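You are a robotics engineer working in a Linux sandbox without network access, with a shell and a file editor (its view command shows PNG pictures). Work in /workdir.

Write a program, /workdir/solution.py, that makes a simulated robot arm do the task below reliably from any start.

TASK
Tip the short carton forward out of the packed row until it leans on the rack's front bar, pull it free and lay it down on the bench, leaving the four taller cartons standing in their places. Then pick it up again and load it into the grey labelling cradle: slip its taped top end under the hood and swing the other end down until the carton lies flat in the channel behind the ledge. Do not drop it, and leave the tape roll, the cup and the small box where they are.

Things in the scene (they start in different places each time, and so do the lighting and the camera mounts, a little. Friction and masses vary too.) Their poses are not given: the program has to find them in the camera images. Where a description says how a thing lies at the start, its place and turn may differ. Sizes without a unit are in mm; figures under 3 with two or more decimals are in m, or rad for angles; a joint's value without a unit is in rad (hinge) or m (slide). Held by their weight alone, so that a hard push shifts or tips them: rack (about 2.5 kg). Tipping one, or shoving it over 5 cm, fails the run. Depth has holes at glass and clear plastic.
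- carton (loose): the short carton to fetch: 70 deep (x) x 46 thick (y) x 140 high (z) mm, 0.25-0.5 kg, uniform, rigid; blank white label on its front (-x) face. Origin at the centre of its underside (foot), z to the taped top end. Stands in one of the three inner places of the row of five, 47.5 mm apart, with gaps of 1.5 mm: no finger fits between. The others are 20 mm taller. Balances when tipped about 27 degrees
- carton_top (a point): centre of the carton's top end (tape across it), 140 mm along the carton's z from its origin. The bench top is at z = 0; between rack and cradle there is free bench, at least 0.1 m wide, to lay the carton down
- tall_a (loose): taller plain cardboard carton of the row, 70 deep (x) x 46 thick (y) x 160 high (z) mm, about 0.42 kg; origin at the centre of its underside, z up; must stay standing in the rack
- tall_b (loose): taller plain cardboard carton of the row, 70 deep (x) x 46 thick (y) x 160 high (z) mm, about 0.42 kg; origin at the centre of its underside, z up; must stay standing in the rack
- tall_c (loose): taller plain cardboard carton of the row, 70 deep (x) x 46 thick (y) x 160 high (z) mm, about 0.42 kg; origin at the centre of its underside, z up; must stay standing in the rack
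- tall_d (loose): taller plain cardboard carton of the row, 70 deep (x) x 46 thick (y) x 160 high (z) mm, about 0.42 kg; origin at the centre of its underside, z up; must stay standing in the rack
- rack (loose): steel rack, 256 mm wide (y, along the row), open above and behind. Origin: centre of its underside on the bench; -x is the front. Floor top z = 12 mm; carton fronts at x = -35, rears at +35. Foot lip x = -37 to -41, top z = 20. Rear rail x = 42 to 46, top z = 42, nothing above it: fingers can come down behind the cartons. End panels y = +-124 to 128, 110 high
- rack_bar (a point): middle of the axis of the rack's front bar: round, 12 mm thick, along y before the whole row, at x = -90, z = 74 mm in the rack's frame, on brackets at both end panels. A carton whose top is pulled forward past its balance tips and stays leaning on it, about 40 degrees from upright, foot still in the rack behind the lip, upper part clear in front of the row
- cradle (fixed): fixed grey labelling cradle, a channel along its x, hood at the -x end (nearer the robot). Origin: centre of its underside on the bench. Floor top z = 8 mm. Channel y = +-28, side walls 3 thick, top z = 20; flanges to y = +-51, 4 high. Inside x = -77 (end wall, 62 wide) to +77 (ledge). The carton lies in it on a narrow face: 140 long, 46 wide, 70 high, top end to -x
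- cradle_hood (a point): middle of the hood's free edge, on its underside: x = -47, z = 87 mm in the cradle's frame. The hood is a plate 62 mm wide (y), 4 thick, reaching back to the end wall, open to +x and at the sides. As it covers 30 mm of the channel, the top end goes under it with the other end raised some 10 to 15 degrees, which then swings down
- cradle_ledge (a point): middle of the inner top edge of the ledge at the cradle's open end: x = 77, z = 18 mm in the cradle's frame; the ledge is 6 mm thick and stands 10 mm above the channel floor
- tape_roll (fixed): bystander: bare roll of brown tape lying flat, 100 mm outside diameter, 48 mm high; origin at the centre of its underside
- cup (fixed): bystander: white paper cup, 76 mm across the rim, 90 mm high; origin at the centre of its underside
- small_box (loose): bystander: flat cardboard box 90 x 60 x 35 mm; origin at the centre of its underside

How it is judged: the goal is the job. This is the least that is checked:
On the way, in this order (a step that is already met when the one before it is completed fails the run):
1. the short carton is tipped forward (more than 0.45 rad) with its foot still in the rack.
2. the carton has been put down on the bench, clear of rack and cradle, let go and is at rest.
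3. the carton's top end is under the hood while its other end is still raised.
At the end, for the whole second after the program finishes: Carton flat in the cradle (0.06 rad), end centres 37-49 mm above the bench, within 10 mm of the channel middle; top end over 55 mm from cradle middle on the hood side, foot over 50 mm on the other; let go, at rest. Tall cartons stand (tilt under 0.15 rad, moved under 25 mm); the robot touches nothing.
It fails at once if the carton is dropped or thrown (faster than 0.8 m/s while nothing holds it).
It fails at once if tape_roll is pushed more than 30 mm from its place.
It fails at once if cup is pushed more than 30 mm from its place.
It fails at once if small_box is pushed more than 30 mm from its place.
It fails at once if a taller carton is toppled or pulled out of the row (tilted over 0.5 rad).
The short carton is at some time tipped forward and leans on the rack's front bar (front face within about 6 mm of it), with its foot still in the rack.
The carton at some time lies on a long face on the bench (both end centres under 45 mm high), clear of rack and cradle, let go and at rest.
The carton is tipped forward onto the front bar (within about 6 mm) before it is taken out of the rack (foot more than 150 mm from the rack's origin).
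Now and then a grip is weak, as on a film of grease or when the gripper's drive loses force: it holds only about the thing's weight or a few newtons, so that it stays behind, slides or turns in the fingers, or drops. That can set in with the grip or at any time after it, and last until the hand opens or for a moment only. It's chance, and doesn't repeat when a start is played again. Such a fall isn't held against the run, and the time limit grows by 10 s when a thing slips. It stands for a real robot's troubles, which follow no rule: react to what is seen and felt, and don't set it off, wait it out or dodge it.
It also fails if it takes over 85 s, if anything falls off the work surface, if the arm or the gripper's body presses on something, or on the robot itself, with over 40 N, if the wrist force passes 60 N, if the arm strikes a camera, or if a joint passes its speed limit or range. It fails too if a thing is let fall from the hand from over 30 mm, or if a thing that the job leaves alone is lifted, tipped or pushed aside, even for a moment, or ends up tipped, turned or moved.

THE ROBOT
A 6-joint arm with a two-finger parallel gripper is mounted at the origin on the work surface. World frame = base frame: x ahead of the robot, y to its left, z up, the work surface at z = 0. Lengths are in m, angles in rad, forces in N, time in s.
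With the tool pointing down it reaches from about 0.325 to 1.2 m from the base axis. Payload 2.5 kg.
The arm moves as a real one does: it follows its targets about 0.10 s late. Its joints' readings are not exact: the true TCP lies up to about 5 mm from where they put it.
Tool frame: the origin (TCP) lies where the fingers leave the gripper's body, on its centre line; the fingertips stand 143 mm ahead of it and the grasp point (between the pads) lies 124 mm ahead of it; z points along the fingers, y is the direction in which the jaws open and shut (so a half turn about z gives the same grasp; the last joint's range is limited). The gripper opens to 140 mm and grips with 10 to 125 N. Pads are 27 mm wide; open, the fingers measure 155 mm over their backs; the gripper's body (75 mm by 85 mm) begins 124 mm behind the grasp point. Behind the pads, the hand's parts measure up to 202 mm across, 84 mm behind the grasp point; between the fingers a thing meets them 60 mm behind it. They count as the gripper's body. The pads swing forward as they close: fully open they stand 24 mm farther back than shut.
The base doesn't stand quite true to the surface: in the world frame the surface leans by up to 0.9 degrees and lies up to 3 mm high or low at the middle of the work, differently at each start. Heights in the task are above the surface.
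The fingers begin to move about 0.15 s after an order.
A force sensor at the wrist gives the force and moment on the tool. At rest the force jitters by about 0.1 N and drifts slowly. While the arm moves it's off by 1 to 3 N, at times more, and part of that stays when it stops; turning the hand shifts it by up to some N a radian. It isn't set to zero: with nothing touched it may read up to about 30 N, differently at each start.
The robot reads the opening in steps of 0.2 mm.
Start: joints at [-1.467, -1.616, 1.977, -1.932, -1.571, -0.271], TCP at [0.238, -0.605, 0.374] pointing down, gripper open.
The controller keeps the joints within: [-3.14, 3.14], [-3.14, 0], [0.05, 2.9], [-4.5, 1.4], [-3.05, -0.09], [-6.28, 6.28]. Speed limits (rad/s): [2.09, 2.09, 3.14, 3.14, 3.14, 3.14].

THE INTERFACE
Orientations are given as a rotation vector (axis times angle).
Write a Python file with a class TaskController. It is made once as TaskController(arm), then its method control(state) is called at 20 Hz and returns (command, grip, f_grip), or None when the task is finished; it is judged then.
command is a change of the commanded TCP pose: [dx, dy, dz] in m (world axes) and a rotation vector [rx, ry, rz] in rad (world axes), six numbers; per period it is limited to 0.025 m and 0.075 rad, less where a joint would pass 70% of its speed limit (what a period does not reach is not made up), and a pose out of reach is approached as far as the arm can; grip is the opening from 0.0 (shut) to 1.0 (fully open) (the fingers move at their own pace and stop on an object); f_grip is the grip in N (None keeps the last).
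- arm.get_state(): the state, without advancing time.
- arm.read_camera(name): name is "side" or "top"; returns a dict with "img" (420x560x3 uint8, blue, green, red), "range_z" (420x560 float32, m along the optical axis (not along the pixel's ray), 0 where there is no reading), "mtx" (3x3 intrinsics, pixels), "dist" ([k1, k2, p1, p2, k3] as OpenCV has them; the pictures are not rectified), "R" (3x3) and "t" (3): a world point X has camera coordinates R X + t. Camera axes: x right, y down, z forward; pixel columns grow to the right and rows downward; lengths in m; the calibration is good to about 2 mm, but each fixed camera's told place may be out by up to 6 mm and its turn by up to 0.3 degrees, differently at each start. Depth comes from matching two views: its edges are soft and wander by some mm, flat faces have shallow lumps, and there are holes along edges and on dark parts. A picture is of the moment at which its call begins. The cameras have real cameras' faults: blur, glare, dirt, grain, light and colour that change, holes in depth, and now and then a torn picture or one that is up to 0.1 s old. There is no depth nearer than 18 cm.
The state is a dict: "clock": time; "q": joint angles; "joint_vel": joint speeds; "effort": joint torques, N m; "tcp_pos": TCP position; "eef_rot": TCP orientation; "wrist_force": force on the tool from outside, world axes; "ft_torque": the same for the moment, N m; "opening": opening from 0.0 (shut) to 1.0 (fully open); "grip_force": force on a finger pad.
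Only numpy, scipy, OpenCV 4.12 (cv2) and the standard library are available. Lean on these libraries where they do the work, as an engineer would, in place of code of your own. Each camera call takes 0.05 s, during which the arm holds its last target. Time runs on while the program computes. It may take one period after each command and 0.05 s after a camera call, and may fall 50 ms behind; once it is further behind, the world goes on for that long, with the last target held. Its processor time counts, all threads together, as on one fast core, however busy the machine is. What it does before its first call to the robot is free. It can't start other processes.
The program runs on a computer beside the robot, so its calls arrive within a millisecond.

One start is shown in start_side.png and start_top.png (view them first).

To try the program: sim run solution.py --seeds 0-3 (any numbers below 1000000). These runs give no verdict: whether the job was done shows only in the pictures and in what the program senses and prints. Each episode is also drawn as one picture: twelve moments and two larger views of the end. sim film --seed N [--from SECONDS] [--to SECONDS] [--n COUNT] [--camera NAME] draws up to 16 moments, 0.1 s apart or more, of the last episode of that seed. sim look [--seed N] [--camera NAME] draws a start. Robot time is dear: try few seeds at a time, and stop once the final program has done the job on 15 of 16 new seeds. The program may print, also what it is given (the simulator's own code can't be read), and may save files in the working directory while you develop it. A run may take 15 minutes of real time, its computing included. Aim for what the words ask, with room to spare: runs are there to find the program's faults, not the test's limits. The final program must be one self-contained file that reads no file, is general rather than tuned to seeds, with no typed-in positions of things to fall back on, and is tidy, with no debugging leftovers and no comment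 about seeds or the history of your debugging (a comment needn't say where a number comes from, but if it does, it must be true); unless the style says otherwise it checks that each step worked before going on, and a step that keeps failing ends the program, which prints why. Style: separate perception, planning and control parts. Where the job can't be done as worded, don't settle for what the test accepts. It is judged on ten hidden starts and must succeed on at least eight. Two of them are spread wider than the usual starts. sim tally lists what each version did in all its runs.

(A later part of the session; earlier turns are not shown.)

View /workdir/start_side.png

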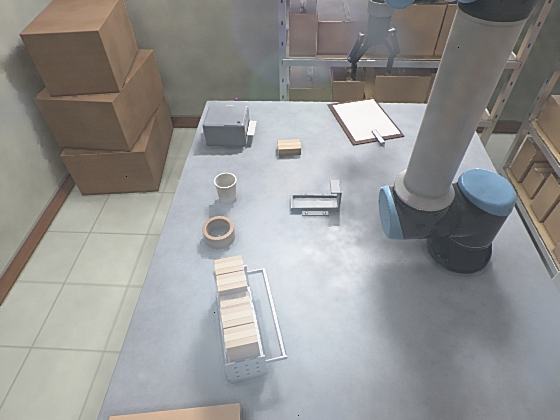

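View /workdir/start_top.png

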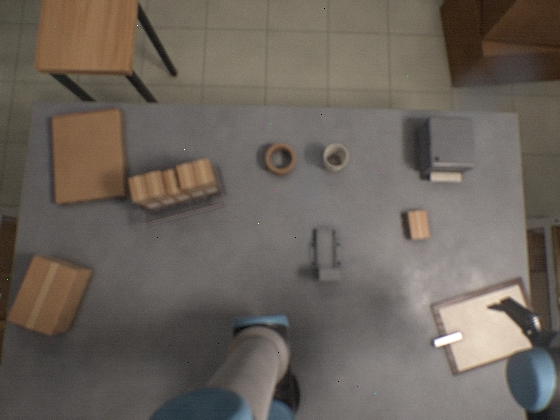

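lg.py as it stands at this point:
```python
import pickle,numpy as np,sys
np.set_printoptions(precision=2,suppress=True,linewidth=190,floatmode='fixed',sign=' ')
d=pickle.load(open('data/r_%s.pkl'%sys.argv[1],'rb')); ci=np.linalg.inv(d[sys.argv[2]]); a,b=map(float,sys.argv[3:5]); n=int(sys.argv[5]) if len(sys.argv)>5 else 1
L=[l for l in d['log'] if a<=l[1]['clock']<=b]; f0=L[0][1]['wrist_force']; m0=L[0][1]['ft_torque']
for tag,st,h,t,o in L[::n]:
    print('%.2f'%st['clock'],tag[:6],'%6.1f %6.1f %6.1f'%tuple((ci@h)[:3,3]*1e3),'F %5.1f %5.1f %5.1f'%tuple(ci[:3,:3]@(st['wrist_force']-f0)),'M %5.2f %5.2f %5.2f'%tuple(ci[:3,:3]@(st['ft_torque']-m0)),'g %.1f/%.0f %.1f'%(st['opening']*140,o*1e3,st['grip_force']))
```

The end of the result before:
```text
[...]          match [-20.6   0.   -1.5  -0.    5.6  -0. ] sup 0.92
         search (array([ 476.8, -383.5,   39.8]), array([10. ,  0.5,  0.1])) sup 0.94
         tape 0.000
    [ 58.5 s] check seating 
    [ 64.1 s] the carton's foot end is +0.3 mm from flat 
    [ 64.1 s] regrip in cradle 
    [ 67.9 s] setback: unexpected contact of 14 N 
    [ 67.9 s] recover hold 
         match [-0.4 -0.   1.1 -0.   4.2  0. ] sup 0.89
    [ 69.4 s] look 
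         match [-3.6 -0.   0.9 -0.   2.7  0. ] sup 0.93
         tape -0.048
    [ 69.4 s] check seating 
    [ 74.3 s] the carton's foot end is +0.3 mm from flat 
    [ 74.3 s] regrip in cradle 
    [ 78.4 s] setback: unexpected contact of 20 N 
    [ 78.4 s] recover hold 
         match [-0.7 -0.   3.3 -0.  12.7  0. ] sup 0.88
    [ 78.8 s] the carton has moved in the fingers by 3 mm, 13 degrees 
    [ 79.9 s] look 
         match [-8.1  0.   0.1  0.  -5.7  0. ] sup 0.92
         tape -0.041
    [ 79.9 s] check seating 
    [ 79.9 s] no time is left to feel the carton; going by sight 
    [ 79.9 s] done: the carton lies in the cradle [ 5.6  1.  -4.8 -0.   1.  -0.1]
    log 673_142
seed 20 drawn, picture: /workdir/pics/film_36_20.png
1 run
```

```bash
cd /workdir; python3 lg.py 673_142 cradle 33.4 41 3; echo;  python3 lg.py 673_142 cradle 49.2 56 4; grep -A3 "load cr" last.txt
```

```text
33.40 pick u  111.9  242.8   42.0 F   0.0   0.0   0.0 M  0.00  0.00  0.00 g 66.2/54 0.0
33.55 pick u  111.9  242.8   42.0 F  -0.1   0.0  -0.0 M -0.01 -0.00  0.00 g 57.1/45 0.0
33.70 pick u  111.9  242.8   42.0 F  -0.2   0.0  -0.1 M -0.00 -0.01 -0.01 g 48.1/36 0.0
33.85 pick u  112.0  242.7   42.2 F   0.7  -0.9  -0.9 M -0.30 -0.29  0.01 g 45.1/0 39.7
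34.00 pick u  111.8  242.9   42.3 F   0.2  -0.6  -3.6 M -0.10 -0.09 -0.02 g 45.1/0 39.7
34.15 pick u  111.7  242.9   42.3 F  -0.0  -0.6  -3.5 M -0.21 -0.04 -0.01 g 45.1/0 39.8
34.30 pick u  111.6  243.1   44.4 F   0.1  -0.0  -4.7 M -0.04 -0.02 -0.01 g 45.1/0 39.8
34.45 pick u  111.6  243.1   51.2 F  -0.5  -0.6  -5.0 M  0.01 -0.00 -0.00 g 44.9/0 39.8
34.60 pick u  111.7  243.0   58.6 F  -0.2  -0.3  -3.0 M  0.02  0.01  0.00 g 44.5/0 39.8
35.05 recove  111.7  243.0   62.2 F  -0.1  -0.3  -3.9 M -0.05 -0.06  0.00 g 44.3/0 39.8
35.50 recove  111.7  243.0   62.2 F   0.2  -0.1  -3.8 M -0.04 -0.06 -0.01 g 44.3/78 39.8
35.65 recove  111.8  242.9   62.3 F  -0.0   0.2   0.1 M -0.01 -0.01 -0.00 g 54.4/78 0.0
35.80 recove  111.9  242.8   62.5 F  -0.2  -0.4  -0.5 M -0.01 -0.01 -0.00 g 78.0/78 0.0
35.95 recove  111.6  243.0   68.7 F  -0.2   0.8  -1.5 M -0.01 -0.01 -0.01 g 78.0/78 0.0
36.10 recove  111.8  242.9   89.8 F  -1.5  -1.1  -1.5 M -0.00 -0.01  0.00 g 78.0/78 0.0
36.25 recove  112.0  242.7  118.6 F   1.8   0.4  -0.2 M  0.00 -0.00 -0.01 g 78.0/78 0.0
36.40 recove  112.1  242.6  145.4 F  -1.0  -0.1   0.4 M  0.00 -0.00 -0.00 g 78.0/78 0.0
36.85 pick u  111.9  242.8  162.5 F  -0.0   0.1  -0.1 M -0.00 -0.01 -0.00 g 78.0/78 0.0
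37.00 pick u  112.0  242.5  160.5 F   0.7   0.4   1.0 M -0.01 -0.00  0.00 g 78.0/78 0.0
37.15 pick u  111.7  242.2  149.0 F   0.3   0.1   0.6 M -0.01  0.00 -0.01 g 65.6/78 0.0
37.30 pick u  111.2  241.9  136.0 F   0.2   0.1  -0.6 M -0.02 -0.00 -0.01 g 78.0/78 0.0
37.45 pick u  111.1  241.8  132.0 F   0.0  -0.2   0.2 M -0.02 -0.01 -0.01 g 78.0/78 0.0
37.60 pick u  111.3  241.7  131.0 F   0.1  -0.6  -0.0 M -0.00 -0.01 -0.00 g 78.0/78 0.0
37.75 pick u  111.3  241.6  124.1 F   0.1   0.0   1.6 M -0.01 -0.01 -0.00 g 78.0/78 0.0
37.90 pick u  111.3  241.6  111.3 F   0.5   0.6   0.2 M -0.01 -0.00 -0.02 g 78.0/78 0.0
38.05 pick u  111.3  241.6   95.0 F  -0.2   0.6   0.3 M -0.01 -0.01 -0.00 g 78.0/78 0.0
38.20 pick u  111.2  241.7   77.6 F   0.6   1.2   1.1 M -0.01 -0.01 -0.01 g 78.0/78 0.0
38.35 pick u  111.2  241.7   61.5 F   0.3  -0.2  -0.1 M -0.01 -0.01 -0.00 g 78.0/78 0.0
38.50 pick u  111.1  241.8   49.1 F   0.1  -0.2  -0.5 M -0.01 -0.00 -0.01 g 78.0/78 0.0
38.65 pick u  111.0  241.8   42.7 F   0.4  -0.3  -0.5 M -0.01 -0.01 -0.01 g 78.0/78 0.0
38.80 pick u  111.1  241.8   42.0 F  -0.2   0.2  -0.1 M -0.01 -0.00 -0.01 g 78.0/75 0.0
38.95 pick u  111.2  241.7   42.0 F  -0.1   0.2   0.0 M -0.01 -0.01 -0.01 g 78.0/66 0.0
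39.10 pick u  111.2  241.7   42.0 F  -0.2  -0.2  -0.0 M -0.00 -0.00 -0.00 g 69.1/57 0.0
39.25 pick u  111.2  241.7   42.0 F  -0.1   0.1  -0.1 M -0.01 -0.00 -0.00 g 60.1/48 0.0
39.40 pick u  111.2  241.7   42.0 F  -0.0   0.1  -0.1 M -0.01 -0.00 -0.01 g 51.0/39 0.0
39.55 pick u  111.3  241.6   42.2 F  -0.2   0.4   1.9 M -0.08 -0.05 -0.02 g 45.1/0 39.7
39.70 pick u  111.1  241.8   42.3 F  -0.3  -0.4  -2.5 M -0.19 -0.13 -0.01 g 45.1/0 39.7
39.85 pick u  111.1  241.8   42.3 F   0.0  -0.2  -2.8 M -0.16 -0.14 -0.01 g 45.1/0 39.7
40.00 pick u  110.9  241.9   43.2 F  -0.3  -0.3  -4.0 M -0.15 -0.09 -0.00 g 45.1/0 39.7
40.15 pick u  110.9  242.0   48.7 F   1.0  -0.8  -3.0 M -0.09 -0.04 -0.01 g 44.9/0 39.7
40.30 pick u  111.0  241.9   56.4 F  -0.6   0.3  -2.2 M  0.04  0.02 -0.01 g 44.7/0 39.7
40.75 recove  111.1  241.9   62.3 F   0.3  -0.1  -2.7 M -0.02 -0.15  0.00 g 44.3/0 39.7

49.20 pick u   42.4    0.4   71.1 F   0.0   0.0   0.0 M  0.00  0.00  0.00 g 45.1/0 39.7
49.40 load c   42.1    0.4   68.4 F  -0.1  -0.3   0.4 M  0.01 -0.01  0.01 g 45.1/0 39.7
49.60 load c   42.1    0.3   68.2 F  -0.2  -0.7   0.9 M -0.00 -0.02  0.01 g 45.1/0 39.6
49.80 load c   42.1    0.4   67.1 F  -0.2  -0.2   0.9 M  0.01 -0.02  0.01 g 45.1/0 39.7
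50.00 load c   42.1    0.4   65.9 F  -0.1  -0.3   0.4 M  0.01 -0.01  0.01 g 45.1/0 39.7
50.20 load c   42.1    0.4   64.7 F  -0.5  -0.3   0.4 M  0.01 -0.01  0.01 g 45.1/0 39.6
50.40 load c   42.1    0.4   63.5 F  -0.2  -0.4   0.4 M -0.00 -0.01  0.01 g 45.1/0 39.7
50.60 load c   42.2    0.3   62.4 F  -0.0   0.4   3.3 M  0.30 -0.19  0.02 g 45.1/0 39.9
50.80 load c   42.0    0.6   63.9 F  -0.3  -0.6   0.7 M -0.00 -0.04  0.00 g 45.1/0 39.7
51.00 load c   40.5    0.7   64.0 F  -0.3  -0.5   0.6 M  0.01 -0.05  0.01 g 45.1/0 39.7
51.20 load c   35.7    0.6   64.0 F   0.0   0.0   0.9 M  0.00 -0.03  0.01 g 45.1/0 39.7
51.40 load c   28.7    0.6   64.0 F  -0.5  -0.7   1.0 M  0.01 -0.02  0.01 g 45.1/0 39.7
51.60 load c   21.0    0.5   64.0 F   0.1  -0.7   0.4 M  0.00  0.00  0.01 g 45.1/0 39.7
51.80 load c   14.0    0.4   64.0 F  -0.3   0.1   0.7 M  0.00  0.01  0.01 g 45.1/0 39.7
52.00 load c    9.4    0.4   64.0 F  -0.5  -0.4   0.3 M  0.01  0.03  0.00 g 45.1/0 39.7
52.20 load c    8.2    0.4   64.0 F  -0.4  -0.4   0.7 M -0.00 -0.00  0.02 g 45.1/0 39.7
52.40 load c    7.4    0.4   64.0 F  -0.2  -0.5   0.5 M  0.01 -0.02  0.01 g 45.1/0 39.7
52.60 load c    5.1    0.4   64.0 F  -0.2  -0.5   0.4 M -0.00 -0.00  0.01 g 45.1/0 39.7
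52.80 load c    2.7    0.4   64.0 F  -0.6  -0.4   0.3 M  0.00 -0.01  0.00 g 45.1/0 39.7
53.00 load c    0.3    0.4   64.0 F  -0.3  -0.3   0.7 M  0.01 -0.01  0.01 g 45.1/0 39.7
53.20 load c   -2.1    0.4   64.0 F  -0.6  -0.5   0.4 M  0.01 -0.00  0.01 g 45.1/0 39.7
53.40 load c   -4.5    0.4   64.0 F   0.1  -0.2   0.2 M  0.01 -0.01  0.00 g 45.1/0 39.7
53.60 load c   -6.1    0.5   64.2 F   6.1  -0.0   0.1 M  0.06 -2.30  0.10 g 45.1/0 39.9
54.10 recove   -2.3    0.7   63.7 F  -0.5  -0.4   0.4 M  0.02 -0.01  0.00 g 45.1/0 40.2
54.60 recove   -2.3    0.7   63.7 F  -0.6  -0.4   0.4 M  0.01 -0.00  0.01 g 45.1/0 40.2
54.80 recove   -2.3    0.7   63.6 F  -0.5  -0.1   0.5 M  0.01 -0.01  0.01 g 45.1/0 40.2
55.00 recove   -2.3    0.7   62.5 F  -0.5  -0.4   0.6 M  0.02 -0.03  0.01 g 45.1/0 40.3
55.20 recove   -2.3    0.9   62.7 F  -0.3  -0.4   0.7 M  0.02 -0.01  0.01 g 45.1/78 40.2
55.40 recove   -2.3    0.9   63.0 F  -0.5  -0.6   4.7 M -0.00 -0.34  0.01 g 55.0/78 0.0
55.60 recove   -2.4    0.8   63.8 F  -0.4  -0.4   4.2 M  0.01 -0.30  0.01 g 78.0/78 0.0
55.80 recove   -3.7    1.0   82.1 F   0.1  -0.6   2.9 M  0.02 -0.31  0.02 g 78.0/78 0.0
56.00 recove   -6.3    0.6  118.9 F   0.7  -0.3   3.2 M  0.02 -0.33  0.01 g 78.0/78 0.0
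    [ 49.3 s] load cradle 
           touch [ -0.  -0. -10.] 6.4 z=62.4
           touch [-9.8 -1.9 -0. ] 14.4 z=64.1
         match [ 3.9  0.   0.1  0.   6.7 -0. ] sup 0.86
```

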